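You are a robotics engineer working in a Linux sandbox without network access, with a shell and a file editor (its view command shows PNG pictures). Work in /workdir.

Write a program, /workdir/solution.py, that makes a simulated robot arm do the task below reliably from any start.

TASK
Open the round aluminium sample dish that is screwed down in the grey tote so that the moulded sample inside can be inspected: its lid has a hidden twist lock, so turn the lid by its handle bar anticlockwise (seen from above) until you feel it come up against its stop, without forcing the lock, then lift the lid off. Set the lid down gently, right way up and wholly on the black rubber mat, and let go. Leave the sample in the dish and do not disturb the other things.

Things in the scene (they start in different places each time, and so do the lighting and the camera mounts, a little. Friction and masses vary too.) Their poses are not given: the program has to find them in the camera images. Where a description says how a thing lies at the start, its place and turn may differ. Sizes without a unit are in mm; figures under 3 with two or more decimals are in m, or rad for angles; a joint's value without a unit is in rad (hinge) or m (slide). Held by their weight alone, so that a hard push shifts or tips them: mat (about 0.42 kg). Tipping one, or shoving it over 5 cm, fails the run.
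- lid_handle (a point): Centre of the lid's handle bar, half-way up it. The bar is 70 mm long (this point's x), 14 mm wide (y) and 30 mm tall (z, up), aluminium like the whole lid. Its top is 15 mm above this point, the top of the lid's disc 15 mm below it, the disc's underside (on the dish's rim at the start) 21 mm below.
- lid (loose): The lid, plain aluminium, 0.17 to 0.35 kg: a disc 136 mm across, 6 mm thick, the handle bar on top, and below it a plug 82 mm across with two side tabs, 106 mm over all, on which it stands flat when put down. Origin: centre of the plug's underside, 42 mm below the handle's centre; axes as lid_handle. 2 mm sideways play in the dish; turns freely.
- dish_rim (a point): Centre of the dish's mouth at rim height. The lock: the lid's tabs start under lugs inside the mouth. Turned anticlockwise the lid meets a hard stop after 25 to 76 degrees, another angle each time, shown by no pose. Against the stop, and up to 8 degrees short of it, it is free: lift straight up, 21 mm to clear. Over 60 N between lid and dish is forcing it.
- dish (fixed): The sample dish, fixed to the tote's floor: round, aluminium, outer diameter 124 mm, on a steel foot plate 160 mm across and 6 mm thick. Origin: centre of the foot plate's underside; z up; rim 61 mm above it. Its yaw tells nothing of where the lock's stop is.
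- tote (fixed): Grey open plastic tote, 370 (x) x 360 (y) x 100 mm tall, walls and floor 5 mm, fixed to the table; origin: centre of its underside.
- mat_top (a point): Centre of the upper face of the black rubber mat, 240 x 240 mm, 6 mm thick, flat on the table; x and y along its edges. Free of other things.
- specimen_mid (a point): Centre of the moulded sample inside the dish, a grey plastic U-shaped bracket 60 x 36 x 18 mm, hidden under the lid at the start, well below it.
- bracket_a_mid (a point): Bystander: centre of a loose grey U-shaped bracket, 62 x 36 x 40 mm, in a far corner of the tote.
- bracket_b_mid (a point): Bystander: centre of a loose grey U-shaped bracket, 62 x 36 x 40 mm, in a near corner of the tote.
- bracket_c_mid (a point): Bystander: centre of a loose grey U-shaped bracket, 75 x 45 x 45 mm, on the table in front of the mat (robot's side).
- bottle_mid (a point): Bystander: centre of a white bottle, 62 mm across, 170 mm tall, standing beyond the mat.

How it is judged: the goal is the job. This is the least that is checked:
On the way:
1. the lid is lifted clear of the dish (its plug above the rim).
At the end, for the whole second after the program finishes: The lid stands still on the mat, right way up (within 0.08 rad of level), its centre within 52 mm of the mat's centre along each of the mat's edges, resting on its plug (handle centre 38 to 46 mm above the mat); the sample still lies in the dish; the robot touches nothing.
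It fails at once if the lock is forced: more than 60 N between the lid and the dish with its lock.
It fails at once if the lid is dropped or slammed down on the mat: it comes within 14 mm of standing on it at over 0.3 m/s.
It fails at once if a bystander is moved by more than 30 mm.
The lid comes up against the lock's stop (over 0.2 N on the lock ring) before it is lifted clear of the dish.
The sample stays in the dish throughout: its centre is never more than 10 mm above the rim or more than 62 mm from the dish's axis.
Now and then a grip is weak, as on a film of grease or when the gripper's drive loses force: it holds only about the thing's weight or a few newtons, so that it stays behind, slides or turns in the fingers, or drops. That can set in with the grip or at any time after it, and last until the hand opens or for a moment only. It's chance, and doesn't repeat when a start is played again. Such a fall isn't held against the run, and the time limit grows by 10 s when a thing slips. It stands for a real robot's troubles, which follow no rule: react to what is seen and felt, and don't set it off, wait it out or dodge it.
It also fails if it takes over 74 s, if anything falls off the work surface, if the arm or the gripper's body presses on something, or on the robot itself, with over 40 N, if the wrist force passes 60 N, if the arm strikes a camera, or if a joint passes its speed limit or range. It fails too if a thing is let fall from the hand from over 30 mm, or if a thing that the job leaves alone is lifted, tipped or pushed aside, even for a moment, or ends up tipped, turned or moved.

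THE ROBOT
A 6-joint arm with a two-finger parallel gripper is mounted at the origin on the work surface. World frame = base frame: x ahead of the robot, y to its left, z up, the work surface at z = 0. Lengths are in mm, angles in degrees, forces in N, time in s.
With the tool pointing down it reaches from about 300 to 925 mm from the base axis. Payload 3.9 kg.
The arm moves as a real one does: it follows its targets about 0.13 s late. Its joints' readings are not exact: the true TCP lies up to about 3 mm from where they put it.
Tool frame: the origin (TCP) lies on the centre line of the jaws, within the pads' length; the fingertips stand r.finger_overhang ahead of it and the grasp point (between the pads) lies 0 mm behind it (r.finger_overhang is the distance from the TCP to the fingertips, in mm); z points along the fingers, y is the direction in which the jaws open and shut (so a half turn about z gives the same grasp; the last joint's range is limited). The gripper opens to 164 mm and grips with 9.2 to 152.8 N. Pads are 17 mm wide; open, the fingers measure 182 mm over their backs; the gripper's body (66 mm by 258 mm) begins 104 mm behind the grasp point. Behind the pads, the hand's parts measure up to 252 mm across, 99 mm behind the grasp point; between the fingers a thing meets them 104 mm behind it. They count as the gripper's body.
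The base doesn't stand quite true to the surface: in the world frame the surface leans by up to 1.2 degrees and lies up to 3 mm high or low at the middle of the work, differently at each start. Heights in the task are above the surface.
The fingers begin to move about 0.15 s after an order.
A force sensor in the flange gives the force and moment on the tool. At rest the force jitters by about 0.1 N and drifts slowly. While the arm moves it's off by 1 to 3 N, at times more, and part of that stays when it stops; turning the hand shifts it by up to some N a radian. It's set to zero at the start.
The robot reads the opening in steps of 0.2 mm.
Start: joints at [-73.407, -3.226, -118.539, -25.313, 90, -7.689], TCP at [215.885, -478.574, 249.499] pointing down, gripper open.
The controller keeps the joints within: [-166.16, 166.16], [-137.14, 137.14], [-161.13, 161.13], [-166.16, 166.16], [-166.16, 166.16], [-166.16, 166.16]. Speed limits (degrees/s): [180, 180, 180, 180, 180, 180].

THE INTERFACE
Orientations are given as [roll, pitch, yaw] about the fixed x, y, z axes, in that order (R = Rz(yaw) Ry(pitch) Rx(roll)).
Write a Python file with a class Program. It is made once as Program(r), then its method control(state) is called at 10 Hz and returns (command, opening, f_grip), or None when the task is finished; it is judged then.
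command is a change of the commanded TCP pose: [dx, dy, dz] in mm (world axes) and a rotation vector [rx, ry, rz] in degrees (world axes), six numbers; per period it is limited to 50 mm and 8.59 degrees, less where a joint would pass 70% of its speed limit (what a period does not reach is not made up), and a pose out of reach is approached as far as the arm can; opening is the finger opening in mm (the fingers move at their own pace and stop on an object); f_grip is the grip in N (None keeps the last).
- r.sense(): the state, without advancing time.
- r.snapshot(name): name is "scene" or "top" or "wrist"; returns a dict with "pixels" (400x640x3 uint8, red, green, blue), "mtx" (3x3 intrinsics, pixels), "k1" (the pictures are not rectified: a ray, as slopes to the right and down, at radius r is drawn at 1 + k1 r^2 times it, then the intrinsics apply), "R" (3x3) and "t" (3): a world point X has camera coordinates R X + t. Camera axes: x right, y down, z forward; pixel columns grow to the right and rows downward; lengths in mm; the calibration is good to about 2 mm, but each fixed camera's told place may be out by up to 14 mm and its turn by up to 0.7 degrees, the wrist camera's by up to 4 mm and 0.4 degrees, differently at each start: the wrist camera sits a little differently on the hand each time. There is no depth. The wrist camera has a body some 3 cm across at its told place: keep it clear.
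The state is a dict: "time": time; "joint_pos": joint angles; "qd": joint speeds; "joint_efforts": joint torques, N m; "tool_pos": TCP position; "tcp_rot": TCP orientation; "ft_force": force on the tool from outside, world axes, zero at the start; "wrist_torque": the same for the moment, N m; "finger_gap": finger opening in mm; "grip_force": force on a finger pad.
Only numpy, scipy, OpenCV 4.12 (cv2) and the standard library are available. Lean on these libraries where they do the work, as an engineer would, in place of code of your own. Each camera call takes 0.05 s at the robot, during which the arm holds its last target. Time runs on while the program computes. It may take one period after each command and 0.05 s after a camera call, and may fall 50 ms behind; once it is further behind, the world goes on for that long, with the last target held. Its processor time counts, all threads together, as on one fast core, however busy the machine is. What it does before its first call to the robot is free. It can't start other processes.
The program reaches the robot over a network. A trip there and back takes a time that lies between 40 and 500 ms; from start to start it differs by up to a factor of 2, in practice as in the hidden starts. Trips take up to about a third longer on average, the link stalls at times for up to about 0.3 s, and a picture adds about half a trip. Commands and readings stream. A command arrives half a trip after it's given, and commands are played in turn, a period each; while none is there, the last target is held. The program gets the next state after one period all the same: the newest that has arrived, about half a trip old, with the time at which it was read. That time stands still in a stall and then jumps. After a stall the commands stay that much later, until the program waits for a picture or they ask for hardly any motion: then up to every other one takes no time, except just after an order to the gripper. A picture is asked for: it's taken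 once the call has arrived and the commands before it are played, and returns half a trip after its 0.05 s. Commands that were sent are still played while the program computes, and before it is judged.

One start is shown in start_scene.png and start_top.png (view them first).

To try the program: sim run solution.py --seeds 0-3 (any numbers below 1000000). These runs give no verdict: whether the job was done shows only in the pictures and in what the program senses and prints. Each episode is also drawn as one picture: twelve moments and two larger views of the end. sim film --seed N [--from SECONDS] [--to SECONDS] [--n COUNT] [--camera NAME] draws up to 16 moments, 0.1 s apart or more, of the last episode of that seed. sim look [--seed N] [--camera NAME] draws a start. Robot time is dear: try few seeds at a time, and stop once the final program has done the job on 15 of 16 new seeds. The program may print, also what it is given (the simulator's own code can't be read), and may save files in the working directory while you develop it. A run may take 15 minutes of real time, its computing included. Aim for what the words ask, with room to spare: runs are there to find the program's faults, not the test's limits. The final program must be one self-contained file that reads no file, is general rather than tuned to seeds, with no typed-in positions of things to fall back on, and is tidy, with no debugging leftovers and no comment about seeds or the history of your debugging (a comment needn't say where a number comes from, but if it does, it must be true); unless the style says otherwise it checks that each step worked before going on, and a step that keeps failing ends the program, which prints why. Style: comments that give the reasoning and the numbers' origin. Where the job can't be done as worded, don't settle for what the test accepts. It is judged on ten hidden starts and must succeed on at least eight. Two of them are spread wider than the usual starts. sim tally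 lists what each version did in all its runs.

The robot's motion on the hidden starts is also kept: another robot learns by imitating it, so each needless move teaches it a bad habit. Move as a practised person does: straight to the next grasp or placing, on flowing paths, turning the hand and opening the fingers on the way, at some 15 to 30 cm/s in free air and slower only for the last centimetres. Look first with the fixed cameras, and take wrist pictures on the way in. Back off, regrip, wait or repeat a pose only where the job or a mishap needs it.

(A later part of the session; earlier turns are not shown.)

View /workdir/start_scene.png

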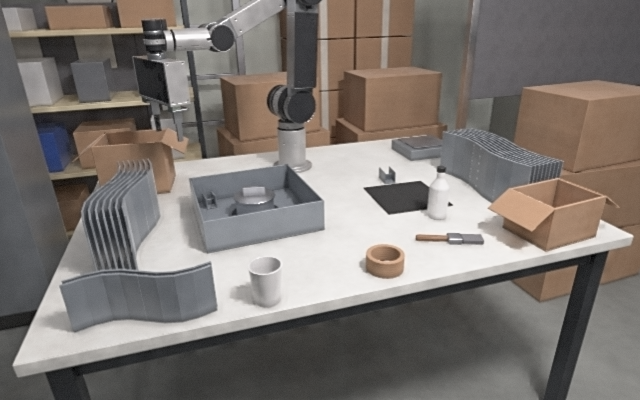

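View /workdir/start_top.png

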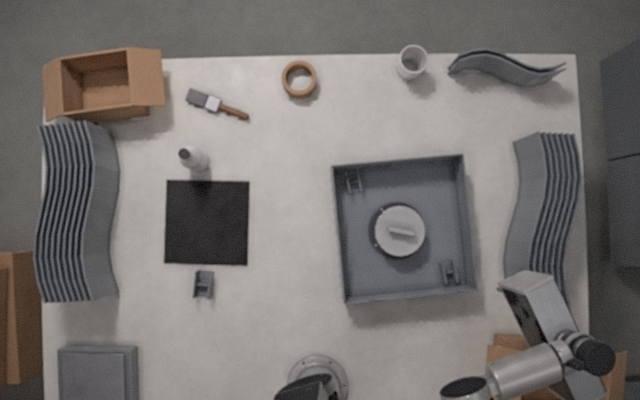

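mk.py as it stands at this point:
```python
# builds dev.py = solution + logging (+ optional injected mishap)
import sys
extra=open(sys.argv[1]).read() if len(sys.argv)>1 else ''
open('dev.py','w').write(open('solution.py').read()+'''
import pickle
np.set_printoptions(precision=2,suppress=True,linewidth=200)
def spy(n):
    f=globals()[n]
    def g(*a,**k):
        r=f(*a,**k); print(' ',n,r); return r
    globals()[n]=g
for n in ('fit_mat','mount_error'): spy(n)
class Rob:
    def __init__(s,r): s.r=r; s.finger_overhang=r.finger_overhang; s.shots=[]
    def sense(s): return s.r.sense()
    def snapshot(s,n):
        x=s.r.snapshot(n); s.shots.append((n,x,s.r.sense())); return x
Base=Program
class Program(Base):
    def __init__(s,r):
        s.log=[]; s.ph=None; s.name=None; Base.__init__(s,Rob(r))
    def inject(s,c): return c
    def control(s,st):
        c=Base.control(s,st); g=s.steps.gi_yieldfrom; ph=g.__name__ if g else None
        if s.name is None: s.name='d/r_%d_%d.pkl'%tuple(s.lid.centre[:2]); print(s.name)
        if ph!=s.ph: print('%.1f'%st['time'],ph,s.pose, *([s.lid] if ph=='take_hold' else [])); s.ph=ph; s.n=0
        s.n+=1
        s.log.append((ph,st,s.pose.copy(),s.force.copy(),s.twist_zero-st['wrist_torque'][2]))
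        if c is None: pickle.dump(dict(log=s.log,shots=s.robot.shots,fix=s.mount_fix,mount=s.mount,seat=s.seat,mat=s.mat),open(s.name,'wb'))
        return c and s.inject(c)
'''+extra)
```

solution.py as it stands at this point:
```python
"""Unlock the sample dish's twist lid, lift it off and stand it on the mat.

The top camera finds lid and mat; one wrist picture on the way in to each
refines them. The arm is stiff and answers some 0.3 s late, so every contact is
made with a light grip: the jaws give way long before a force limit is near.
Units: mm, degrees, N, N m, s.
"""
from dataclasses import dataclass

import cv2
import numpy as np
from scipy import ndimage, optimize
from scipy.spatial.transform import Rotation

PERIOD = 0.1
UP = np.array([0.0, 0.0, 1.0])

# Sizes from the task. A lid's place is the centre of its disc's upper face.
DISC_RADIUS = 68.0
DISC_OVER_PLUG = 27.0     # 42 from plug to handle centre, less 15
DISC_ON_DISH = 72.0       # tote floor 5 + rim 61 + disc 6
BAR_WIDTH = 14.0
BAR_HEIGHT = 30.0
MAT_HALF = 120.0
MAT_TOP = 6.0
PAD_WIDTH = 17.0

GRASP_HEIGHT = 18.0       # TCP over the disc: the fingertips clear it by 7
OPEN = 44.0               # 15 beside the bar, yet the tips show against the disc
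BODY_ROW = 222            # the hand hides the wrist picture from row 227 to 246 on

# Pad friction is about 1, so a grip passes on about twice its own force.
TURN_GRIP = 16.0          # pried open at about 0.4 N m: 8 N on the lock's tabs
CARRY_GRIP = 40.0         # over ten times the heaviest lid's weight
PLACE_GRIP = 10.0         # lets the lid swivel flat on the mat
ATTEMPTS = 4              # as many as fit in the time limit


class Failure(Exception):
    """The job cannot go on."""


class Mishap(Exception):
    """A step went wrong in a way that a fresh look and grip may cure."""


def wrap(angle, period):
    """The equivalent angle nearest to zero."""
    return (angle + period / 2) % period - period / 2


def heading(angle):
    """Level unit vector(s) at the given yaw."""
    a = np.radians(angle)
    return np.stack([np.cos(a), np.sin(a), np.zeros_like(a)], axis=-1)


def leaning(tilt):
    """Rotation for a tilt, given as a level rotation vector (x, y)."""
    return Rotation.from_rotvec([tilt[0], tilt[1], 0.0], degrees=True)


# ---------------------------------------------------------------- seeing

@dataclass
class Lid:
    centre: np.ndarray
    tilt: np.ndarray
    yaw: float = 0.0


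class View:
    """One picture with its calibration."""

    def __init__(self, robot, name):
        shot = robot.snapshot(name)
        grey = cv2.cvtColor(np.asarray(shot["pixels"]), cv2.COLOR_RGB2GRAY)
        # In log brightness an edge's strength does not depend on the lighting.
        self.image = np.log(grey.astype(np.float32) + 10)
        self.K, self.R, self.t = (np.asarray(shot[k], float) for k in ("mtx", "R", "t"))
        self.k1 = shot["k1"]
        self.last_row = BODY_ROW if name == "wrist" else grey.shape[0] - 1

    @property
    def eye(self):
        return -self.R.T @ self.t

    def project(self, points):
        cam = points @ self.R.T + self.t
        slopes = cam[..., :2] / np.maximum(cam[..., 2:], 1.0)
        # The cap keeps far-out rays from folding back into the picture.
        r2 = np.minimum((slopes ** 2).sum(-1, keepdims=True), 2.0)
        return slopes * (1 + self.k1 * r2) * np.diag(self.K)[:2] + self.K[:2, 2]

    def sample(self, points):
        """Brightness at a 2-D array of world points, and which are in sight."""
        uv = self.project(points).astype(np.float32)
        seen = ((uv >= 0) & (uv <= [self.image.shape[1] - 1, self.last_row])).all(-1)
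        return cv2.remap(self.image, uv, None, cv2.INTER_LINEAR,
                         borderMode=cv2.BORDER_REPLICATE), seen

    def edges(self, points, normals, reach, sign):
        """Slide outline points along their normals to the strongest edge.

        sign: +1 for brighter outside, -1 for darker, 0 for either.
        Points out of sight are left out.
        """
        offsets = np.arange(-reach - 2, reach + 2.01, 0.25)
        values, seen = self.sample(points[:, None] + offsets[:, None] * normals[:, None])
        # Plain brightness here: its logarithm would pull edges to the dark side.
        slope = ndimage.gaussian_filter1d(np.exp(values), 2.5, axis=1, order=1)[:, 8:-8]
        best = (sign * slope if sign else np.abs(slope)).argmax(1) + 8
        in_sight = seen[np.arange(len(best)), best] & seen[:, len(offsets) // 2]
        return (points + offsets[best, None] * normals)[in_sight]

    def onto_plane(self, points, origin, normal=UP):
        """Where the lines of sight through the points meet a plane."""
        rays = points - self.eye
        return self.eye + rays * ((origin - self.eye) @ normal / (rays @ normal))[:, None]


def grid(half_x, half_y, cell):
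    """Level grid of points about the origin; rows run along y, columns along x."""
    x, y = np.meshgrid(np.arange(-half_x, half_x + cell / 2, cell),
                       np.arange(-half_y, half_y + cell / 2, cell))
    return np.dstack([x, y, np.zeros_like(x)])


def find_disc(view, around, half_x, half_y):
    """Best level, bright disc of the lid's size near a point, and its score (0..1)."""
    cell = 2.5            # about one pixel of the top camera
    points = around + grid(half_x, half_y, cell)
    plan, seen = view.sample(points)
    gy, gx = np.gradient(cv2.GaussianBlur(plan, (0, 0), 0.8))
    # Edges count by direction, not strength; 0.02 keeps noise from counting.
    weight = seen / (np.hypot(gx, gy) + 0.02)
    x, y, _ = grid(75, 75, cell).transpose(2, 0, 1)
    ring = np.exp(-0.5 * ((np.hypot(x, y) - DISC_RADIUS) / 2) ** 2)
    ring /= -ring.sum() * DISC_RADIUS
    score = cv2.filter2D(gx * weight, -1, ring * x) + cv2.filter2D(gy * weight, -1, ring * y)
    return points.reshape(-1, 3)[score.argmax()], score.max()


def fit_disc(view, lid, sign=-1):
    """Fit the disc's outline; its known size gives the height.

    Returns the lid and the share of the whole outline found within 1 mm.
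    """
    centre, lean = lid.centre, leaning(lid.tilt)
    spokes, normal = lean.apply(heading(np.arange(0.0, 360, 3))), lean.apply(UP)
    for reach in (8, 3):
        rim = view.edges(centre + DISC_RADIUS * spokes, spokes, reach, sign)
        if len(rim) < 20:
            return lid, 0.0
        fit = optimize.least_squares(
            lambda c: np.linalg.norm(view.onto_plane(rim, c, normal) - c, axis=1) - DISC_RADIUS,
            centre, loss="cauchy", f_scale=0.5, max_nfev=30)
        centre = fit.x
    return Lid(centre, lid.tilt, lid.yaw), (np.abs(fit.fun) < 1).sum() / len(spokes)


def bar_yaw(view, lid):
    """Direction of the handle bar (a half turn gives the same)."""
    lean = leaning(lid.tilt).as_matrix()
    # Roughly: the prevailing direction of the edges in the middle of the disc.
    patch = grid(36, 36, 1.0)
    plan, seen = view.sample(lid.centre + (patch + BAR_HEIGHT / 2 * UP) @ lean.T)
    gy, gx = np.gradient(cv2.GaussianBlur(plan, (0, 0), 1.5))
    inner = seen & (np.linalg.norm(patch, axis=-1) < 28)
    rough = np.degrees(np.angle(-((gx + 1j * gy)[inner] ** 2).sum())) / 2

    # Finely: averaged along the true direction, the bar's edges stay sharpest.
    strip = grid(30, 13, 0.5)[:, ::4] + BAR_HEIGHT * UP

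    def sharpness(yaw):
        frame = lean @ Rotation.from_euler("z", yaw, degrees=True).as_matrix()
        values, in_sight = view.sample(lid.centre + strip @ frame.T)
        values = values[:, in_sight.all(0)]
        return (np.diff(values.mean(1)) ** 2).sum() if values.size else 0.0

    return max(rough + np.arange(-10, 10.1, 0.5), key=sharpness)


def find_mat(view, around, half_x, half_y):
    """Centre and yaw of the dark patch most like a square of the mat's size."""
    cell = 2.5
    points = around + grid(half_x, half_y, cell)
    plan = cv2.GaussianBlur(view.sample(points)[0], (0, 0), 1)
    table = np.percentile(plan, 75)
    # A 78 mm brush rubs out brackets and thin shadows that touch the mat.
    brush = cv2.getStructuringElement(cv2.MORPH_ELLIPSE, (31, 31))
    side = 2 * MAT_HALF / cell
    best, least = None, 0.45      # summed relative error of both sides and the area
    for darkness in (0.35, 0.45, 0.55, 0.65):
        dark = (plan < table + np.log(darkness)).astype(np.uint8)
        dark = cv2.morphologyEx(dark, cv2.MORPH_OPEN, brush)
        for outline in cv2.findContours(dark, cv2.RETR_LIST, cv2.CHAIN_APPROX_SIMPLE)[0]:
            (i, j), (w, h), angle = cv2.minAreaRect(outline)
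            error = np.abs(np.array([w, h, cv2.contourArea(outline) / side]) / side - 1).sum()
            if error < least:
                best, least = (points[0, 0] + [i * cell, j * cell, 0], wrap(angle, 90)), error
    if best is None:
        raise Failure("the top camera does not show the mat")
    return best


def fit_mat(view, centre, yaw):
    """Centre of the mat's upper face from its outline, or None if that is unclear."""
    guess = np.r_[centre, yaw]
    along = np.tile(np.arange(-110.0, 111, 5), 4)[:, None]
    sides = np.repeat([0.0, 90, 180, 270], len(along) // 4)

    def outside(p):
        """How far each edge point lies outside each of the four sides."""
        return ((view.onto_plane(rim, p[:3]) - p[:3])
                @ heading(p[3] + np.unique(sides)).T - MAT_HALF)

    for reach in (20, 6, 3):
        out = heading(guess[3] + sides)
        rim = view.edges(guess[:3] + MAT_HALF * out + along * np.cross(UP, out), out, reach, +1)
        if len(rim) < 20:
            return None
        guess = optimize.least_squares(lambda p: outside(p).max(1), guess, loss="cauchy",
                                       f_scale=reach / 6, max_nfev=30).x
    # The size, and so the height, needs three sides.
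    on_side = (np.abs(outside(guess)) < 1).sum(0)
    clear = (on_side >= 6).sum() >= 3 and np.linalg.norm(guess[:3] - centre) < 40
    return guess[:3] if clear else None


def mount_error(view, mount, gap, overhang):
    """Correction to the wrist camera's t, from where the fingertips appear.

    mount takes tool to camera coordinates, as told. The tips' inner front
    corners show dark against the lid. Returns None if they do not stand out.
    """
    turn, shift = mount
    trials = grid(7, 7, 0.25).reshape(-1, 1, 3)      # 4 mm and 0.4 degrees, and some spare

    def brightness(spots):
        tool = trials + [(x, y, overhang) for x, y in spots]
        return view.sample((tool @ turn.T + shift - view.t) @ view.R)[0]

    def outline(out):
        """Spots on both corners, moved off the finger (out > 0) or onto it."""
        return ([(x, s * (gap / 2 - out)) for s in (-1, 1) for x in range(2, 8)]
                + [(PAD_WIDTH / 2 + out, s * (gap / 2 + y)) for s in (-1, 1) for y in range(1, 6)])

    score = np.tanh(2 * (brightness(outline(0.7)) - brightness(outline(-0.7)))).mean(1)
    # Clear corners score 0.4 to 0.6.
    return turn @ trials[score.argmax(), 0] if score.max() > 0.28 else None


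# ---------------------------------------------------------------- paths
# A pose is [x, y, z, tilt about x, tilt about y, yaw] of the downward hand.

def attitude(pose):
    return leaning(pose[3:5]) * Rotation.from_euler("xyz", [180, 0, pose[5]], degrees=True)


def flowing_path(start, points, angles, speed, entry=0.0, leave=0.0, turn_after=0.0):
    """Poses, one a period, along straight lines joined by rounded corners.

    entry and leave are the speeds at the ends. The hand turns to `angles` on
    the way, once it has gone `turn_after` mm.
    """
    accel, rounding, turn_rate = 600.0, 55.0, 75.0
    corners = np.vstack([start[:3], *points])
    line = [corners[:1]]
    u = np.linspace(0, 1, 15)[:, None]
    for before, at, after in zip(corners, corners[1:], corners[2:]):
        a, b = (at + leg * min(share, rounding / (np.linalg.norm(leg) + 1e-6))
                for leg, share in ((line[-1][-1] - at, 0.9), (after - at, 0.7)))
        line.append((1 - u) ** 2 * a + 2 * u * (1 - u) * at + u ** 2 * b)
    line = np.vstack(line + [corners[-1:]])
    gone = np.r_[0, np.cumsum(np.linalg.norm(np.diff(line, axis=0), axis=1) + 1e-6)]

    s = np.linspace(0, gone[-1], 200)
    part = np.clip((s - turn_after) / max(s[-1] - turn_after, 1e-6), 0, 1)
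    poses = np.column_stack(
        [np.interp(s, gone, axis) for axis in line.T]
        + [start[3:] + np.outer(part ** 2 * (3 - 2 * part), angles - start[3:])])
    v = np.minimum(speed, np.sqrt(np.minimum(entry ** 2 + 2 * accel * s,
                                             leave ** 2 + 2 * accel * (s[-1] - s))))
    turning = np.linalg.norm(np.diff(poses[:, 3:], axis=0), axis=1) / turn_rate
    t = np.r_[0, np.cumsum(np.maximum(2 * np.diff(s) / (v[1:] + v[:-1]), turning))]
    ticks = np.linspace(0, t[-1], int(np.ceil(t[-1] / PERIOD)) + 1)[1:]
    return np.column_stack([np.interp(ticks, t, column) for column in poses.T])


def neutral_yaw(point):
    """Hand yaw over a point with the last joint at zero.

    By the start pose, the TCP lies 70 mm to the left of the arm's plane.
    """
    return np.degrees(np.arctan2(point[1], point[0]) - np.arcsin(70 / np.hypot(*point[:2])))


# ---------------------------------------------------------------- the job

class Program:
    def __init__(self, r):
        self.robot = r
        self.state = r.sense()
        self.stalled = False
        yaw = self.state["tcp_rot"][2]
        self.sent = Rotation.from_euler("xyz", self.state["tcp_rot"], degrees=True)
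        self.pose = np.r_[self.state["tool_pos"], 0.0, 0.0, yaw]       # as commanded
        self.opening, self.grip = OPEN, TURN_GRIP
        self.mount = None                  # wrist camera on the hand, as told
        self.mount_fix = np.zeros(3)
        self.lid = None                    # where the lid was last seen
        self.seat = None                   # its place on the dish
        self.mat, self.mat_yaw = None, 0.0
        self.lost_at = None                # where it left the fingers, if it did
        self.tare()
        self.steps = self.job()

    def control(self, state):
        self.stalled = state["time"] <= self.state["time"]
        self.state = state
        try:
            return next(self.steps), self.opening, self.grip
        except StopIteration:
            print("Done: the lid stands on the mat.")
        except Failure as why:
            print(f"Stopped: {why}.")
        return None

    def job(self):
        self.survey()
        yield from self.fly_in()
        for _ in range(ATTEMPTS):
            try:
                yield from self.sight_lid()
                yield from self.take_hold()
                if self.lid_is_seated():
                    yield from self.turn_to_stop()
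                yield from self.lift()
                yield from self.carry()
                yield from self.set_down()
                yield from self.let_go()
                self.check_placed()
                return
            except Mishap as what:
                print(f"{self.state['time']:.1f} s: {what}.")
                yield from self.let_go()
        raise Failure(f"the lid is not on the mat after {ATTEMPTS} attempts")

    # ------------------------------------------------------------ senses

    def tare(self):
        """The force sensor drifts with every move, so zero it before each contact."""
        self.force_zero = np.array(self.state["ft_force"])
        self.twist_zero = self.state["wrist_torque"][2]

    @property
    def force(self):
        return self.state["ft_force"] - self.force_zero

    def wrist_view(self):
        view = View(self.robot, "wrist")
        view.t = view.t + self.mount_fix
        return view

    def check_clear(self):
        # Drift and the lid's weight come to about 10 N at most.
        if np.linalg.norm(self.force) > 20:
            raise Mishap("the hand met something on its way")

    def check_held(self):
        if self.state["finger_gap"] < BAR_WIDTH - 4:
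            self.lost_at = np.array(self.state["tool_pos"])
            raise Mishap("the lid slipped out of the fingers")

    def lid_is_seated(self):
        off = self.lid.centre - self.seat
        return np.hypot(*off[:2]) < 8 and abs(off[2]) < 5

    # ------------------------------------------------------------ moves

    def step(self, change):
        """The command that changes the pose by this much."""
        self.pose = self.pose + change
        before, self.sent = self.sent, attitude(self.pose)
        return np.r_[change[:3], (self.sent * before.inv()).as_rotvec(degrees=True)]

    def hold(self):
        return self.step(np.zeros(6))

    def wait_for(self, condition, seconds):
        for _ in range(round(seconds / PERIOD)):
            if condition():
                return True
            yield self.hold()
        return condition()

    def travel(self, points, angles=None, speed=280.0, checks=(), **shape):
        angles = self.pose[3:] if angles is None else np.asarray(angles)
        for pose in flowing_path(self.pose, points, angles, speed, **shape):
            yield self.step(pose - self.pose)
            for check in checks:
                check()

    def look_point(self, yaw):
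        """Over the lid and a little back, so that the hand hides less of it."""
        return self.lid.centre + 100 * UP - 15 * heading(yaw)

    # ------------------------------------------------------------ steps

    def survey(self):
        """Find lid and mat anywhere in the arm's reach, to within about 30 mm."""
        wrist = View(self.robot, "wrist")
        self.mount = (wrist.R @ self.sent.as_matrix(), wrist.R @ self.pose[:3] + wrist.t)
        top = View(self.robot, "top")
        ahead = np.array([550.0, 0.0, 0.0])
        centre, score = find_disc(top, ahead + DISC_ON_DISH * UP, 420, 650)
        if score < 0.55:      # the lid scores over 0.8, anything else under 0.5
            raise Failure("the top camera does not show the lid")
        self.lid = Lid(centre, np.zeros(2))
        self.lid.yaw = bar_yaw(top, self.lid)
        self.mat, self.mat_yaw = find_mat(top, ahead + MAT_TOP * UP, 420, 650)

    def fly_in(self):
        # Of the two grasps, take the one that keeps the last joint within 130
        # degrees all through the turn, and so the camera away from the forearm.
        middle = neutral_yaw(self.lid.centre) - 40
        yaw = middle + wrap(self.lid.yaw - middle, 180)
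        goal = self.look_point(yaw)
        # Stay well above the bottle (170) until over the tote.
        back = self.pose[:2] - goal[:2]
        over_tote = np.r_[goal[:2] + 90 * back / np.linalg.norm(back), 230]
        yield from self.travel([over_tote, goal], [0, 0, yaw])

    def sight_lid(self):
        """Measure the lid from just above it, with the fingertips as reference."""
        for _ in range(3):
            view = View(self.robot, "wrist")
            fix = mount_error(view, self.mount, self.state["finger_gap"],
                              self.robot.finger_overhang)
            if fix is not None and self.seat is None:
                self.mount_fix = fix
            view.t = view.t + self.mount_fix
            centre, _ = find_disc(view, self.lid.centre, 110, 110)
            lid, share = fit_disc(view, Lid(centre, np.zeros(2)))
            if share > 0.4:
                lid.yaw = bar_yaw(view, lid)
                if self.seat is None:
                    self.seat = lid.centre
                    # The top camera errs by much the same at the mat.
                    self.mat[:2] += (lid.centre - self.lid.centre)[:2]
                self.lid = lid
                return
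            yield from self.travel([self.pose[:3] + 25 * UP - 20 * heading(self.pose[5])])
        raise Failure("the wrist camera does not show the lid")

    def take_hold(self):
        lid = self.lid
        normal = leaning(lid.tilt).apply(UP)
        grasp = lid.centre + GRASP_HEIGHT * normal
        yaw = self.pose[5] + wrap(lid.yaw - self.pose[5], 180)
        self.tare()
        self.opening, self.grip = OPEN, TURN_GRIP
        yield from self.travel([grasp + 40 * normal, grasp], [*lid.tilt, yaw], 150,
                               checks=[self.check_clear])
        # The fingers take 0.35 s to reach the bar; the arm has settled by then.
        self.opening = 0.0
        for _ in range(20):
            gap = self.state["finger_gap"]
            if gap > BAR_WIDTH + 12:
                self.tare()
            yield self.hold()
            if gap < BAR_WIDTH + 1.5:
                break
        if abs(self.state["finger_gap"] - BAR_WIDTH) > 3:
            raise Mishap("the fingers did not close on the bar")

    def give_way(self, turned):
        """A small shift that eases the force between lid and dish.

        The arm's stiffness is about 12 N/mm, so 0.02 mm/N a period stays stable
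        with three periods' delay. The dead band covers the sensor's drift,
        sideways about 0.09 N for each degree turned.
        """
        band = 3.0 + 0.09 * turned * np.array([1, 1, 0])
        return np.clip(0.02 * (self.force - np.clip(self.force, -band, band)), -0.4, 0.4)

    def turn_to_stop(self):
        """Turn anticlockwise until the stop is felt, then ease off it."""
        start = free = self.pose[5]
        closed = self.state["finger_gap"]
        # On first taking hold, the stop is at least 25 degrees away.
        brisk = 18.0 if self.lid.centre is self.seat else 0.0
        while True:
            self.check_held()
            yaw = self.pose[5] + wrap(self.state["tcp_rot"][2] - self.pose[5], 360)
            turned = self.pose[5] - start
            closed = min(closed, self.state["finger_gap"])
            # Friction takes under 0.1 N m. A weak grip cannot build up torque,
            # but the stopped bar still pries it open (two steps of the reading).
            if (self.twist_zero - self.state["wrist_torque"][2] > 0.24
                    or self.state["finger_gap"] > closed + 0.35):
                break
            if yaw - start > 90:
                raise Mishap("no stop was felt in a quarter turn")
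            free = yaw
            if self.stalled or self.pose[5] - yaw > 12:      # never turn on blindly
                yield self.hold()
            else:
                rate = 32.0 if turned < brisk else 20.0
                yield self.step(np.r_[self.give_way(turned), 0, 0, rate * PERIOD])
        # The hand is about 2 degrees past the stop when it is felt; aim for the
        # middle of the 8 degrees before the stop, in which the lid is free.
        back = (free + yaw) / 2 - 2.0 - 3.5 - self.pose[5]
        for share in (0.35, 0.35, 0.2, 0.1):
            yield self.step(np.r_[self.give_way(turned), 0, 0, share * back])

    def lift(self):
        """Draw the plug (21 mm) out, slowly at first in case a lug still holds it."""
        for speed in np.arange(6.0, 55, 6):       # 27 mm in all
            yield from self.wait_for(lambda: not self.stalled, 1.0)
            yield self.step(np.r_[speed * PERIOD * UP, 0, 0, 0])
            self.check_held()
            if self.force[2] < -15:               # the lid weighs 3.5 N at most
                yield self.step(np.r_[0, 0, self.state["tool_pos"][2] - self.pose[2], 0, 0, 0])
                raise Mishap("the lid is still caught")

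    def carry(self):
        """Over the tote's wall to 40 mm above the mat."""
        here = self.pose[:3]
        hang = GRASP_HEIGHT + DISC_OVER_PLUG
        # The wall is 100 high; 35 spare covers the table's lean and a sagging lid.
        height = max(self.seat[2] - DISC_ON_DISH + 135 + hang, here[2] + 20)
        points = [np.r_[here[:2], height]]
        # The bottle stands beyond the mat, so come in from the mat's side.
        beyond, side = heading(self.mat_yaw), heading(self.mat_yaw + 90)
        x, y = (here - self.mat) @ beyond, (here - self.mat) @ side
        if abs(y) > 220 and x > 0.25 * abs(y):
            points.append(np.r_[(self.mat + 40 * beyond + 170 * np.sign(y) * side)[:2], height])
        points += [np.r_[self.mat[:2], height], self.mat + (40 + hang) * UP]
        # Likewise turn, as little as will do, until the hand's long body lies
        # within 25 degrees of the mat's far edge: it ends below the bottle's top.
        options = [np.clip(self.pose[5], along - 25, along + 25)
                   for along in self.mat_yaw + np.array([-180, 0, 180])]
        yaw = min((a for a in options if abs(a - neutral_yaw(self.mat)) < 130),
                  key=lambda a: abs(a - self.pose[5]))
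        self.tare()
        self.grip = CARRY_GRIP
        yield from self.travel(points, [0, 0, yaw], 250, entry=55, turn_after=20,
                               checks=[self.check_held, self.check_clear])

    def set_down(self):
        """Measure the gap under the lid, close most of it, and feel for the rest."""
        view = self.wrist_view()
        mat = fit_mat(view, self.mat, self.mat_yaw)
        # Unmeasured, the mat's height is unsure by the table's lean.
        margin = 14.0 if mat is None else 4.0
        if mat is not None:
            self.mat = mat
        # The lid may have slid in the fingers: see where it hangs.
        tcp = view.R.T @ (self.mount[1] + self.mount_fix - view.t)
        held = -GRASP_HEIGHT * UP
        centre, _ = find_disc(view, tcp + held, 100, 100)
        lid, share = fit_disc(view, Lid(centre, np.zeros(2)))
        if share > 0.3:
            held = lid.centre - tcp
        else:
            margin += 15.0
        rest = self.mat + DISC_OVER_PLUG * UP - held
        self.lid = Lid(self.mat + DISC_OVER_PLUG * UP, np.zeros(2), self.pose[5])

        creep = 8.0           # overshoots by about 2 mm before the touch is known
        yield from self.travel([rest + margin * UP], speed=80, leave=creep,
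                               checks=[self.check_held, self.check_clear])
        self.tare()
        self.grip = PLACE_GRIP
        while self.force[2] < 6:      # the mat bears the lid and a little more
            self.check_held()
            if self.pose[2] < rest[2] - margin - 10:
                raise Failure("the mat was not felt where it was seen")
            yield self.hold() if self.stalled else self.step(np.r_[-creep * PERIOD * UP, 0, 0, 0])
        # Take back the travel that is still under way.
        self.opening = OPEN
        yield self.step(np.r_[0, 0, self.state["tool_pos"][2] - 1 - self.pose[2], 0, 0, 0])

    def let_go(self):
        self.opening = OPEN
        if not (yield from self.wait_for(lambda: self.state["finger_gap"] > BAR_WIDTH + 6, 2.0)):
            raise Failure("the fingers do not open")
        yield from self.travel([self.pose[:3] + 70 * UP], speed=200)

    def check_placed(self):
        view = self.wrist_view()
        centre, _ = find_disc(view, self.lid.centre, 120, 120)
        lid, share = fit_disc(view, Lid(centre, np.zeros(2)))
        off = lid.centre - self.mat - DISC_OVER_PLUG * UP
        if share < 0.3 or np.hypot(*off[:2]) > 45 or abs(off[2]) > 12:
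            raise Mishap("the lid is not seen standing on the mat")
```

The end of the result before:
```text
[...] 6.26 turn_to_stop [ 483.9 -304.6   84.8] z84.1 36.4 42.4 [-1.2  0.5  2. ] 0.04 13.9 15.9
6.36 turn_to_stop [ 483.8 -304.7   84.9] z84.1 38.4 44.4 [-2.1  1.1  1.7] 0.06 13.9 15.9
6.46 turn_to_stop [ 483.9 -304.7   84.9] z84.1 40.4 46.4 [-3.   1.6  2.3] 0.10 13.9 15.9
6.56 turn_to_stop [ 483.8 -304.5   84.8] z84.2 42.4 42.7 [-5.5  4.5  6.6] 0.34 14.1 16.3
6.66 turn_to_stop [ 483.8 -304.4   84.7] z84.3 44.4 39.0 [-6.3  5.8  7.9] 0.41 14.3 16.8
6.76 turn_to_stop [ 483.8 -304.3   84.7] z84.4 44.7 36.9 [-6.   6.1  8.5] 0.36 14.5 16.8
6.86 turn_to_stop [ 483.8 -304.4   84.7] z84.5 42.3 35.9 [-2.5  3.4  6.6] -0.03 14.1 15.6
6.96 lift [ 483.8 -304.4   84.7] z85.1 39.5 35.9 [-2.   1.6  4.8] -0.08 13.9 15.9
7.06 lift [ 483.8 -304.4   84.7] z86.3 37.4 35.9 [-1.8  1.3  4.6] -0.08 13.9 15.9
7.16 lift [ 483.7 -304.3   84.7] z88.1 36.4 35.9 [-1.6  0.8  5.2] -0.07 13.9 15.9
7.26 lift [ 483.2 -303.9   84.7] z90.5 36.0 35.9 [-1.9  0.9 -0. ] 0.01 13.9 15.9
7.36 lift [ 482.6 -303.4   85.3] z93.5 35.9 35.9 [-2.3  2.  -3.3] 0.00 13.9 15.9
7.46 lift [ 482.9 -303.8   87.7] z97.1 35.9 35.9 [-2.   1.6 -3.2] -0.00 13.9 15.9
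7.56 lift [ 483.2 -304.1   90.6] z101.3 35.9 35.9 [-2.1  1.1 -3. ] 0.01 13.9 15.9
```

```bash
cd /workdir; cat > ed.py <<'E'
s=open('solution.py').read()
def rep(a,b):
    global s
    assert s.count(a)==1,(s.count(a),a); s=s.replace(a,b)
def between(a,b,new):
    global s
    i=s.index(a); j=s.index(b,i) if b else len(s); s=s[:i]+new+s[j:]
def save(): open('solution.py','w').write(s)
E
cat > e1.py <<'E'
from ed import *
rep("import ndimage, optimize","import ndimage, optimize, signal")
between("def find_disc(","def bar_yaw(",'''def edge_directions(view, points):
    """Brightness gradient over a grid as complex numbers of about unit size.

    Edges then count by direction, not strength; 0.02 keeps noise from counting.
    """
    plan, seen = view.sample(points)
    gy, gx = np.gradient(cv2.GaussianBlur(plan, (0, 0), 0.8))
    return seen * (gx + 1j * gy) / (np.hypot(gx, gy) + 0.02)


def ring_match(field, power):
    """How well a field of edge directions outlines a disc about each cell (0..1).

    Power 1 asks for a bright disc. Power 2, with the field squared, takes any.
    """
    spoke = grid(75, 75, CELL) @ [1, 1j, 0]
    ring = np.exp(-0.5 * ((np.abs(spoke) - DISC_RADIUS) / 2) ** 2)
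    kernel = ring / ring.sum() * (spoke.conj() / DISC_RADIUS) ** power
    return signal.fftconvolve(field, kernel.astype(np.complex64), mode="same").real


def find_disc(view, around, half_x, half_y):
    """Best level, bright disc of the lid's size near a point, and its score."""
    points = around + grid(half_x, half_y, CELL)
    score = ring_match(edge_directions(view, points), 1)
    return points.reshape(-1, 3)[score.argmax()], score.max()


def fit_disc(views, lid, sign):
    """Fit the disc's outline: its known size gives the height, a second view the tilt.

    Returns the lid and the share of the whole outline found within 1 mm.
    """
    guess = np.r_[lid.centre, lid.tilt] if len(views) > 1 else lid.centre
    level_spokes = heading(np.arange(0.0, 360, 3))

    def as_lid(p):
        return Lid(p[:3], p[3:] if len(p) > 3 else lid.tilt)

    def misses(p):
        normal = as_lid(p).normal
        rim = np.vstack([v.onto_plane(r, p[:3], normal) for v, r in zip(views, rims)])
        return np.linalg.norm(rim - p[:3], axis=1) - DISC_RADIUS

    for reach in (7, 3):
        spokes = leaning(as_lid(guess).tilt).apply(level_spokes)
        rims = [v.edges(guess[:3] + DISC_RADIUS * spokes, spokes, reach, sign) for v in views]
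        if min(map(len, rims)) < 20:
            return lid, 0.0
        fit = optimize.least_squares(misses, guess, loss="cauchy", f_scale=0.5, max_nfev=30)
        guess = fit.x
    return as_lid(guess), (np.abs(fit.fun) < 1).sum() / (len(spokes) * len(views))


def level_lid(view, near):
    """The lid lying level near a point, or None.

    The hand hides up to half the outline, so a third of it has to do.
    """
    centre, _ = find_disc(view, near, 110, 110)
    lid, share = fit_disc([view], Lid(centre, np.zeros(2)), -1)
    return lid if share > 0.33 and abs(lid.centre[2] - near[2]) < 30 else None


def fallen_lid(views, near, half):
    """The lid in any lie up to 50 degrees of tilt, from two views, or None.

    Planes of many tilts are swept through the scene; on the lid's own plane
    both views show the same circle of the right size.
    """
    flat = grid(half, half, CELL)
    tilts = [size * heading(a)[:2] for size, count in ((0, 1), (18, 6), (33, 12), (47, 18))
             for a in np.arange(count) * 360 / count]
    leads = []
    for tilt in tilts:
        frame = leaning(tilt).as_matrix()
        plane = np.r_[near[:2], 65] + flat @ frame.T
        depth = 45 + np.linalg.norm(tilt)      # a steeper plane must go further to cover the area
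        for shift in np.arange(-depth, depth, 12.0):
            points = plane + shift * frame[:, 2]
            score = ring_match(sum(edge_directions(v, points) ** 2 for v in views), 2)
            score[np.abs(points[..., 2] - 70) > 58] = 0      # from the table to the tote's edge
            leads.append((score.max(), Lid(points.reshape(-1, 3)[score.argmax()], tilt)))
    leads.sort(key=lambda lead: -lead[0])
    lid, share = max((fit_disc(views, lead, 0) for _, lead in leads[:10]), key=lambda fit: fit[1])
    return lid if share > 0.55 else None


''')
rep('''    yaw: float = 0.0
''','''    yaw: float = 0.0

    @property
    def normal(self):
        return leaning(self.tilt).apply(UP)
''')
rep('''    cell = 2.5
    points = around + grid(half_x, half_y, cell)''','''    points = around + grid(half_x, half_y, CELL)''')
rep("MAT_HALF / cell","MAT_HALF / CELL"); rep("[i * cell, j * cell, 0]","[i * CELL, j * CELL, 0]")
rep("BODY_ROW = 222            # the hand hides the wrist picture from row 227 to 246 on\n",
"BODY_ROW = 222            # the hand's edge crosses the wrist picture at row 227 to 246\nCELL = 2.5                # of search grids: about one pixel of the top camera\n")
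between("    def job(self):","    # ------------------------------------------------------------ senses",'''    def job(self):
        self.survey()
        yield from self.fly_in()
        yield from self.sight_lid()
        for attempt in range(ATTEMPTS):
            try:
                yield from self.take_hold()
                if self.is_seated(self.lid):
                    # At first the stop is at least 25 degrees away.
                    yield from self.turn_to_stop(brisk=0.0 if attempt else 18.0)
                yield from self.lift()
                yield from self.carry()
                yield from self.set_down()
            except Mishap as what:
                self.report(what)
                if np.linalg.norm(self.force) > 15:
                    yield self.stay()
            yield from self.let_go()
            yield from self.find_lid_again()
            if self.is_on_mat(self.lid):
                return
        raise Failure(f"the lid is not on the mat after {ATTEMPTS} attempts")

    def report(self, what):
        print(f"{self.state['time']:.1f} s: {what}.")

''')
between("    def check_clear(self):","    # ------------------------------------------------------------ moves",'''    def check_clear(self, trouble=Mishap):
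        # Drift and the lid's weight come to about 10 N at most.
        if np.linalg.norm(self.force) > 18:
            raise trouble("the hand met something on its way")

    def check_held(self):
        if self.state["finger_gap"] < BAR_WIDTH - 4:
            raise Mishap("the lid slipped out of the fingers")
        self.last_held = self.state["tool_pos"] - GRASP_HEIGHT * UP

    def is_seated(self, lid):
        off = lid.centre - self.seat
        return np.hypot(*off[:2]) < 8 and abs(off[2]) < 5

    def is_on_mat(self, lid):
        """Flat and wholly on it, which allows the centre 52 mm along each edge."""
        off = lid.centre - self.mat - DISC_OVER_PLUG * UP
        along_edges = heading(self.mat_yaw + np.array([0.0, 90.0])) @ off
        return np.abs(along_edges).max() < 35 and abs(off[2]) < 14 and np.hypot(*lid.tilt) < 6

''')
rep('''        self.lost_at = None                # where it left the fingers, if it did
''','''        self.last_held = None              # where the lid was last between the fingers
''')
rep('''    def wait_for(''','''    def stay(self):
        """After a contact, take back the vertical travel that is still under way."""
        return self.step(np.r_[(self.state["tool_pos"] - self.pose[:3]) * UP, 0, 0, 0])

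    def wait_for(''')
between("    def look_point(","    # ------------------------------------------------------------ steps","")
rep('''        goal = self.look_point(yaw)
''','''        # Stop over the lid and a little back, so that the hand hides less of it.
        goal = self.lid.centre + 100 * UP - 15 * heading(yaw)
''')
between("    def sight_lid(","    def give_way(",'''    def sight_lid(self):
        """Measure the lid from just above it, with the fingertips as reference."""
        for _ in range(3):
            view = View(self.robot, "wrist")
            self.mount_fix = mount_error(view, self.mount, self.state["finger_gap"],
                                         self.robot.finger_overhang)
            view.t = view.t + self.mount_fix
            lid = level_lid(view, self.lid.centre)
            if lid:
                lid.yaw = bar_yaw(view, lid)
                # The top camera errs by much the same at the mat.
                self.mat[:2] += (lid.centre - self.lid.centre)[:2]
                self.lid, self.seat = lid, lid.centre
                return
            yield from self.travel([self.pose[:3] + 25 * UP - 20 * heading(self.pose[5])])
        raise Failure("the wrist camera does not show the lid")

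    def take_hold(self):
        lid = self.lid
        yaw = self.nearest_yaw(lid.yaw + np.array([-180, 0, 180]), lid.centre)
        # Lean with a fallen lid as far as the hand's body stays over the tote's wall.
        body = np.array([(x, y, -99.0) for x in (-33, 33) for y in (-129, 129)])
        for share in np.linspace(1, 0, 21):
            # A hand askew to the disc grips higher, to keep its tips off it.
            raised = min(0.3 * (1 - share) * np.hypot(*lid.tilt), 7.0)
            pose = np.r_[lid.centre + (GRASP_HEIGHT + raised) * lid.normal, share * lid.tilt, yaw]
            if pose[2] + attitude(pose).apply(body)[:, 2].min() > self.wall_top + 12:
                break
        grasp, axis = pose[:3], leaning(pose[3:5]).apply(UP)
        self.last_held = lid.centre
        self.tare()
        if self.is_seated(lid) and np.hypot(*(grasp - self.pose[:3])[:2]) < 60:
            yield from self.travel([grasp + 40 * axis, grasp], pose[3:], 150, [self.check_clear])
        else:
            # After a fall, line up above the wall and go in straight and warily.
            self.opening = OPEN - 8
            yield from self.travel([grasp + 120 * axis], pose[3:], 200, [self.check_clear], leave=100)
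            self.tare()
            yield from self.travel([grasp + 25 * axis], None, 100, [self.check_clear],
                                   entry=100, leave=30)
            yield from self.travel([grasp], None, 30, [self.check_clear], entry=30)
        yield from self.close_on_bar()

    def close_on_bar(self):
        # The fingers take 0.35 s to reach the bar; the arm has settled by then.
        self.opening, self.grip = 0.0, TURN_GRIP
        for _ in range(15):
            gap = self.state["finger_gap"]
            if gap > BAR_WIDTH + 12:
                self.tare()
            yield self.hold()
            if gap < BAR_WIDTH + 1.5:
                break
        if not -3 < self.state["finger_gap"] - BAR_WIDTH < 6:
            raise Mishap("the fingers did not close on the bar")

    def open_fingers(self, opening):
        self.opening = opening
        if not (yield from self.wait_for(lambda: self.state["finger_gap"] > BAR_WIDTH + 6, 2.0)):
            raise Failure("the fingers do not open")

''')
rep('''    # ------------------------------------------------------------ steps''','''    def nearest_yaw(self, options, point):
        """The option that needs least turning, with the last joint well within its range."""
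        return min((yaw for yaw in options if abs(yaw - neutral_yaw(point)) < 140),
                   key=lambda yaw: abs(yaw - self.pose[5]))

    # ------------------------------------------------------------ steps''')
rep('''        self.twist_zero = self.state["wrist_torque"][2]
''','')
rep('''    def wrist_view(''','''    @property
    def wall_top(self):
        """Height of the tote's edge, by the height at which the lid was seen."""
        return self.seat[2] - DISC_ON_DISH + 100

    def wrist_view(''')
between("    def turn_to_stop(",None,'''    def turn_to_stop(self, brisk):
        """Turn anticlockwise, faster for `brisk` degrees, to the stop, and ease off it."""
        start = self.pose[5]
        closed = self.state["finger_gap"]
        torques = [self.state["wrist_torque"][2]]

        def resistance():
            """Torque beyond the recent friction and drift; how far the jaws are pried."""
            return (np.median(torques[-7:]) - self.state["wrist_torque"][2],
                    max(self.state["finger_gap"] - closed, 0.0))

        while True:
            self.check_held()
            yaw = self.pose[5] + wrap(self.state["tcp_rot"][2] - self.pose[5], 360)
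            turned = self.pose[5] - start
            torque, pried = resistance()
            # Friction takes under 0.1 N m. A weak grip cannot build up torque,
            # but the stopped bar still pries it open (two steps of the reading).
            if torque > 0.19 or pried > 0.35:
                break
            if yaw - start > 88:      # the stop is within 76
                raise Failure("the lid turns without meeting a stop")
            closed = min(closed, self.state["finger_gap"])
            if not self.stalled:
                torques.append(self.state["wrist_torque"][2])
            if self.stalled or self.pose[5] - yaw > 14:      # never turn on blindly
                yield self.hold()
            else:
                rate = 32.0 if turned < brisk else 20.0
                yield self.step(np.r_[self.give_way(turned), 0, 0, rate * PERIOD])

        # By then the hand is past the stop: 1.7 degrees of give, and 4.5 for each
        # mm pried (from logged turns). The lid is free for 8 degrees before it.
        back = yaw - 1.7 - 4.5 * pried - 3.5 - self.pose[5]
        for share in (0.35, 0.35, 0.2, 0.1):
            yield self.step(np.r_[self.give_way(turned), 0, 0, share * back])
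            torque, pried = np.maximum((torque, pried), resistance())
        # A sound grip takes over 0.3 N m before the bar turns in it.
        if (pried > 0.5 and torque < 0.25) or self.state["grip_force"] < 0.85 * self.grip:
            self.report("the grip is weak, taking hold afresh")
            yield from self.open_fingers(BAR_WIDTH + 10)
            yield from self.close_on_bar()

    def lift(self):
        """Draw the plug (21 mm) out, slowly at first in case a lug still holds it."""
        start = self.state["tool_pos"][2]
        for speed in np.arange(6.0, 55, 6):       # 27 mm in all
            yield from self.wait_for(lambda: not self.stalled, 1.0)
            yield self.step(np.r_[speed * PERIOD * UP, 0, 0, 0])
            self.check_held()
            if self.force[2] < -15:               # the lid weighs 3.5 N at most
                raise Mishap("the lid is still caught")
            if self.state["tool_pos"][2] > start + 5 and self.force[2] > -7:
                self.grip = CARRY_GRIP            # it is coming freely

    def carry(self):
        """Over the tote's wall to 40 mm above the mat."""
        here = self.pose[:3]
        hang = GRASP_HEIGHT + DISC_OVER_PLUG
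        goal = self.mat + (40 + hang) * UP
        beyond, side = heading(self.mat_yaw), heading(self.mat_yaw + 90)
        x, y = (here - self.mat) @ beyond, (here - self.mat) @ side
        if max(abs(x), abs(y)) < MAT_HALF:        # it fell on this side of the wall
            height = goal[2] + 20
        elif self.is_seated(self.lid):            # 35 spare covers a lid that sags in the grip
            height = self.wall_top + hang + 35
        else:                                     # it may hang askew, hard by the wall
            height = self.wall_top + hang + 80
        height = max(height, here[2] + 20)
        points = [np.r_[here[:2], height]]
        # The bottle stands beyond the mat, so come in from the mat's side.
        if abs(y) > 220 and x > 0.25 * abs(y):
            points.append(np.r_[(self.mat + 40 * beyond + 170 * np.sign(y) * side)[:2], height])
        points += [np.r_[goal[:2], height], goal]
        # Likewise turn, as little as will do, until the hand's long body lies
        # within 25 degrees of the mat's far edge: it ends below the bottle's top.
        square = self.mat_yaw + np.array([-180, 0, 180])
        yaw = self.nearest_yaw(np.clip(self.pose[5], square - 25, square + 25), self.mat)
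        self.tare()
        self.grip = CARRY_GRIP
        # A knock here ends the job, since letting go would drop the lid.
        yield from self.travel(points, [0, 0, yaw], 250,
                               [self.check_held, lambda: self.check_clear(Failure)],
                               entry=55, turn_after=20)

    def set_down(self):
        """Measure the gap under the lid, close most of it, and feel for the rest."""
        view = self.wrist_view()
        margin = 5.0          # the gap is measured to about 3 mm
        mat = fit_mat(view, self.mat, self.mat_yaw)
        if mat is None:
            margin += 10.0    # the table's lean
        else:
            self.mat = mat
        # The lid may have slid in the fingers, by up to 23 mm: see where it hangs.
        tcp = view.R.T @ (self.mount[1] + self.mount_fix - view.t)
        lid = level_lid(view, tcp - (GRASP_HEIGHT + 5) * UP)
        held = lid.centre - tcp if lid else -GRASP_HEIGHT * UP
        if not lid:
            margin += 23.0
        elif np.linalg.norm(held + GRASP_HEIGHT * UP) > 5 or not self.is_seated(self.lid):
            margin += 12.0    # it may hang askew as well
        rest = self.mat + DISC_OVER_PLUG * UP - held

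        creep = 8.0           # overshoots by about 2 mm before the touch is known
        yield from self.travel([rest + margin * UP], None, 80,
                               [self.check_held, self.check_clear], leave=creep)
        self.tare()
        while self.force[2] < 6:      # until the mat bears the lid and a little more
            self.check_held()
            if self.pose[2] < rest[2] - margin - 10:
                raise Failure("the mat was not felt where it was seen")
            # Ease the grip in two stages, so that a slippery lid has no room to fall.
            near = self.state["tool_pos"][2] < rest[2] + 3
            self.grip = PLACE_GRIP if near else TURN_GRIP
            yield self.hold() if self.stalled else self.step(np.r_[-creep * PERIOD * UP, 0, 0, 0])
        self.opening, self.grip = OPEN, PLACE_GRIP
        yield self.stay()

    def let_go(self):
        """Open, and rise until the fingers are well clear and the lid is in view."""
        yield from self.open_fingers(OPEN)
        rise = self.last_held[2] + 90 - self.pose[2]
        if rise > 5:
            axis = leaning(self.pose[3:5]).apply(UP)
            yield from self.travel([self.pose[:3] + rise * axis], speed=200)

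    def find_lid_again(self):
        """See where the lid is: as a rule on the mat or the dish, right below."""
        view = self.wrist_view()
        lid = level_lid(view, self.last_held)
        if not (lid and (self.is_on_mat(lid) or self.is_seated(lid))):
            # It fell. Look down on the place from two sides; failing that, from higher up.
            yaw = self.pose[5]
            for height, back, half in ((260, 80, 160), (380, 110, 250)):
                middle = np.r_[self.last_held[:2], height] - back * heading(yaw)
                spots = [middle + s * heading(yaw + 90) for s in (-55, 55)]
                views = []
                for spot in sorted(spots, key=lambda p: np.linalg.norm(p - self.pose[:3])):
                    clear = np.r_[self.pose[:2], max(self.pose[2], 220)]      # of the bottle
                    yield from self.travel([clear, spot], [0, 0, yaw])
                    views.append(self.wrist_view())
                lid = fallen_lid(views, self.last_held, half)
                if lid:
                    view = max(views, key=lambda v: (v.eye - lid.centre) @ lid.normal)
                    break
            else:
                raise Failure("the lid has fallen and is not seen lying where it can be gripped")
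        lid.yaw = bar_yaw(view, lid)
        self.lid = lid
''')
rep("Returns None if they do not stand out.","Zero if they do not stand out.")
rep("> 0.28 else None","> 0.28 else np.zeros(3)")
save()
E
python3 e1.py
sed -i "s/s.twist_zero-st/-st/; s/('fit_mat','mount_error')/('fit_mat','mount_error','level_lid','fallen_lid')/; s/if ph!=s.ph: print('%.1f'%st\['time'\],ph,s.pose, .*; s.ph=ph/if ph!=s.ph: print('%.1f'%st['time'],ph,s.pose.round(1)); s.ph=ph/" mk.py
cat > drop.txt <<'E'
    done=0
    def inject(s,c):
        if s.ph=='carry' and s.done<2:
            want=[25,70,110,160,215,270][int(s.seat[0])%6]
            if s.done or np.hypot(*(s.pose[:2]-s.seat[:2]))>want:
                if not s.done: print('DROP at',want)
                s.done+=1; return c[0],24,c[2]
        return c
E
python3 mk.py drop.txt; sim run dev.py --seeds 6-9
```

```text
seed 6: ran (28.01 s, 2.42 s of it while the program computed)
  peaks (forces smoothed over 0.04 s; joint_speed as a share of its limit): {'wrist_N': 22.05, 'joint_speed': 0.31}
  printed:
    d/r_457_-185.pkl
    0.0 fly_in [ 217.6 -476.2  249.2    0.     0.   -65.7]
      mount_error [3.75 2.95 0.57]
      level_lid Lid(centre=array([ 462.46, -180.24,   77.95]), tilt=array([0., 0.]), yaw=0.0)
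    2.3 take_hold [ 457.3 -170.8  169.4    0.     0.   -87.7]
    3.9 turn_to_stop [ 462.5 -180.2   96.     0.     0.   -84.3]
    7.9 lift [ 462.5 -180.2   96.7    0.     0.   -17.3]
    8.8 carry [ 462.5 -180.2  131.3    0.     0.   -17.3]
    DROP at 25
    9.8 s: the lid slipped out of the fingers.
    9.8 let_go [461.7 -10.5 186.    0.    0.  -17.3]
      level_lid None
    11.0 find_lid_again [459.3 -10.3 260.    0.    0.  -17.3]
      fallen_lid Lid(centre=array([471.78, -38.04,  36.88]), tilt=array([ 0.35, -0.25]), yaw=0.0)
    12.9 take_hold [ 373.  -109.9  258.4    0.    -0.   -17.3]
    19.0 lift [471.7 -38.2  55.5   0.3  -0.3 -10. ]
    19.9 carry [471.7 -38.2  90.4   0.3  -0.3 -10. ]
      fit_mat [464.17 258.13  13.02]
      level_lid Lid(centre=array([460.79, 254.84,  80.82]), tilt=array([0., 0.]), yaw=0.0)
    22.4 set_down [460.9 253.4  89.1   0.    0.  -10. ]
    25.6 let_go [464.4 256.7  57.3   0.    0.  -10. ]
      level_lid Lid(centre=array([464.32, 258.2 ,  39.55]), tilt=array([0., 0.]), yaw=0.0)
    Done: the lid stands on the mat.
    26.5 None [464.4 256.7 129.5   0.    0.  -10. ]
seed 7: ran (25.09 s, 7.23 s of it while the program computed)
  peaks (forces smoothed over 0.04 s; joint_speed as a share of its limit): {'wrist_N': 4.74, 'joint_speed': 0.22}
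  printed:
    d/r_542_197.pkl
    0.0 fly_in [ 217.2 -475.2  248.9    0.     0.   -65.7]
      mount_error [0.75 2.21 0.42]
      level_lid Lid(centre=array([545.95, 202.15,  76.76]), tilt=array([0., 0.]), yaw=0.0)
    3.6 take_hold [533.  207.8 169.4   0.    0.  -45.9]
    5.2 turn_to_stop [546.  202.2  94.8   0.    0.  -42.7]
    7.9 lift [546.  202.2  95.4   0.    0.   -1.6]
    8.8 carry [545.9 202.1 130.2   0.    0.   -1.6]
    DROP at 270
    10.7 s: the lid slipped out of the fingers.
    10.7 let_go [ 531.8 -166.8  137.9    0.     0.    -1.6]
      level_lid None
    12.1 find_lid_again [ 529.4 -167.1  256.5    0.     0.    -1.6]
      fallen_lid None
      fallen_lid None
    Stopped: the lid has fallen and is not seen lying where it can be gripped.
    18.9 None [ 423.  -175.2  380.     0.     0.    -1.6]
seed 8: ran (26.42 s, 2.62 s of it while the program computed)
  peaks (forces smoothed over 0.04 s; joint_speed as a share of its limit): {'wrist_N': 7.57, 'joint_speed': 0.24}
  printed:
    d/r_527_-272.pkl
    0.0 fly_in [ 218.1 -476.4  248.8    0.     0.   -65.7]
      mount_error [1.25 6.87 1.32]
      level_lid Lid(centre=array([ 533.31, -268.9 ,   73.32]), tilt=array([0., 0.]), yaw=0.0)
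    2.3 take_hold [ 518.9 -261.3  169.8    0.     0.   -51.1]
    3.9 turn_to_stop [ 533.3 -268.9   91.3    0.     0.   -47.6]
    5.8 lift [ 533.3 -268.9   92.     0.     0.   -22.7]
    6.7 carry [ 533.3 -268.9  126.6    0.     0.   -22.7]
    DROP at 270
    8.7 s: the lid slipped out of the fingers.
    8.7 let_go [574.4 141.6 181.3   0.    0.  -22.7]
      level_lid None
    9.9 find_lid_again [572.  141.9 255.7   0.    0.  -22.7]
      fallen_lid Lid(centre=array([599.44,  29.88,  27.28]), tilt=array([1.87, 2.9 ]), yaw=0.0)
    11.9 take_hold [475.4  47.4 258.5   0.    0.  -22.7]
    18.2 lift [600.4  29.3  45.8   1.9   2.9 -25.3]
    19.1 carry [600.4  29.3  80.6   1.9   2.9 -25.3]
      fit_mat [581.64 216.65   5.67]
      level_lid Lid(centre=array([582.52, 214.76,  82.39]), tilt=array([0., 0.]), yaw=0.0)
    21.2 set_down [581.7 214.3  88.8   0.    0.  -25.3]
    23.9 let_go [581.6 215.9  53.5   0.    0.  -25.3]
      level_lid Lid(centre=array([582.29, 215.96,  34.5 ]), tilt=array([0., 0.]), yaw=0.0)
    Done: the lid stands on the mat.
    24.9 None [581.6 215.9 126.    0.    0.  -25.3]
seed 9: ran (29.29 s, 2.27 s of it while the program computed)
  peaks (forces smoothed over 0.04 s; joint_speed as a share of its limit): {'wrist_N': 19.38, 'joint_speed': 0.28}
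  printed:
    d/r_500_245.pkl
    0.0 fly_in [ 217.  -475.   249.     0.     0.   -65.7]
      mount_error [3.75 1.47 0.28]
      level_lid Lid(centre=array([486.03, 239.34,  68.64]), tilt=array([0., 0.]), yaw=0.0)
    3.8 take_hold [497.1 258.7 169.6   0.    0.  -81. ]
    5.4 turn_to_stop [486.  239.3  86.6   0.    0.  -77.5]
    9.0 lift [486.  239.4  87.3   0.    0.  -18.7]
    9.9 carry [486.  239.3 122.2   0.    0.  -18.7]
    DROP at 25
    10.8 s: the lid slipped out of the fingers.
    10.8 let_go [493.4  89.2 176.6   0.    0.  -18.7]
      level_lid None
    12.0 find_lid_again [491.1  90.4 250.9   0.    0.  -18.7]
      fallen_lid Lid(centre=array([494.49, 211.82,  90.97]), tilt=array([-7.1 ,  0.21]), yaw=0.0)
    14.2 take_hold [436.  240.7 258.8  -0.    0.  -18.7]
    19.6 lift [494.6 214.  109.4  -7.1   0.2 -18.8]
    20.5 carry [494.6 214.  144.2  -7.1   0.2 -18.8]
      fit_mat [ 520.5  -291.82    8.52]
      level_lid Lid(centre=array([ 511.85, -292.21,   79.95]), tilt=array([0., 0.]), yaw=0.0)
    23.6 set_down [ 513.3 -291.7   88.5    0.     0.   -18.8]
    26.8 let_go [ 521.3 -292.4   54.7    0.     0.   -18.8]
      level_lid Lid(centre=array([ 521.44, -292.14,   35.57]), tilt=array([0., 0.]), yaw=0.0)
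    Done: the lid stands on the mat.
    27.8 None [ 521.3 -292.4  127.     0.     0.   -18.8]
seed 6 drawn, picture: /workdir/pics/film_15_6.png
seed 7 drawn, picture: /workdir/pics/film_15_7.png
seed 8 drawn, picture: /workdir/pics/film_15_8.png
seed 9 drawn, picture: /workdir/pics/film_15_9.png
4 run
```

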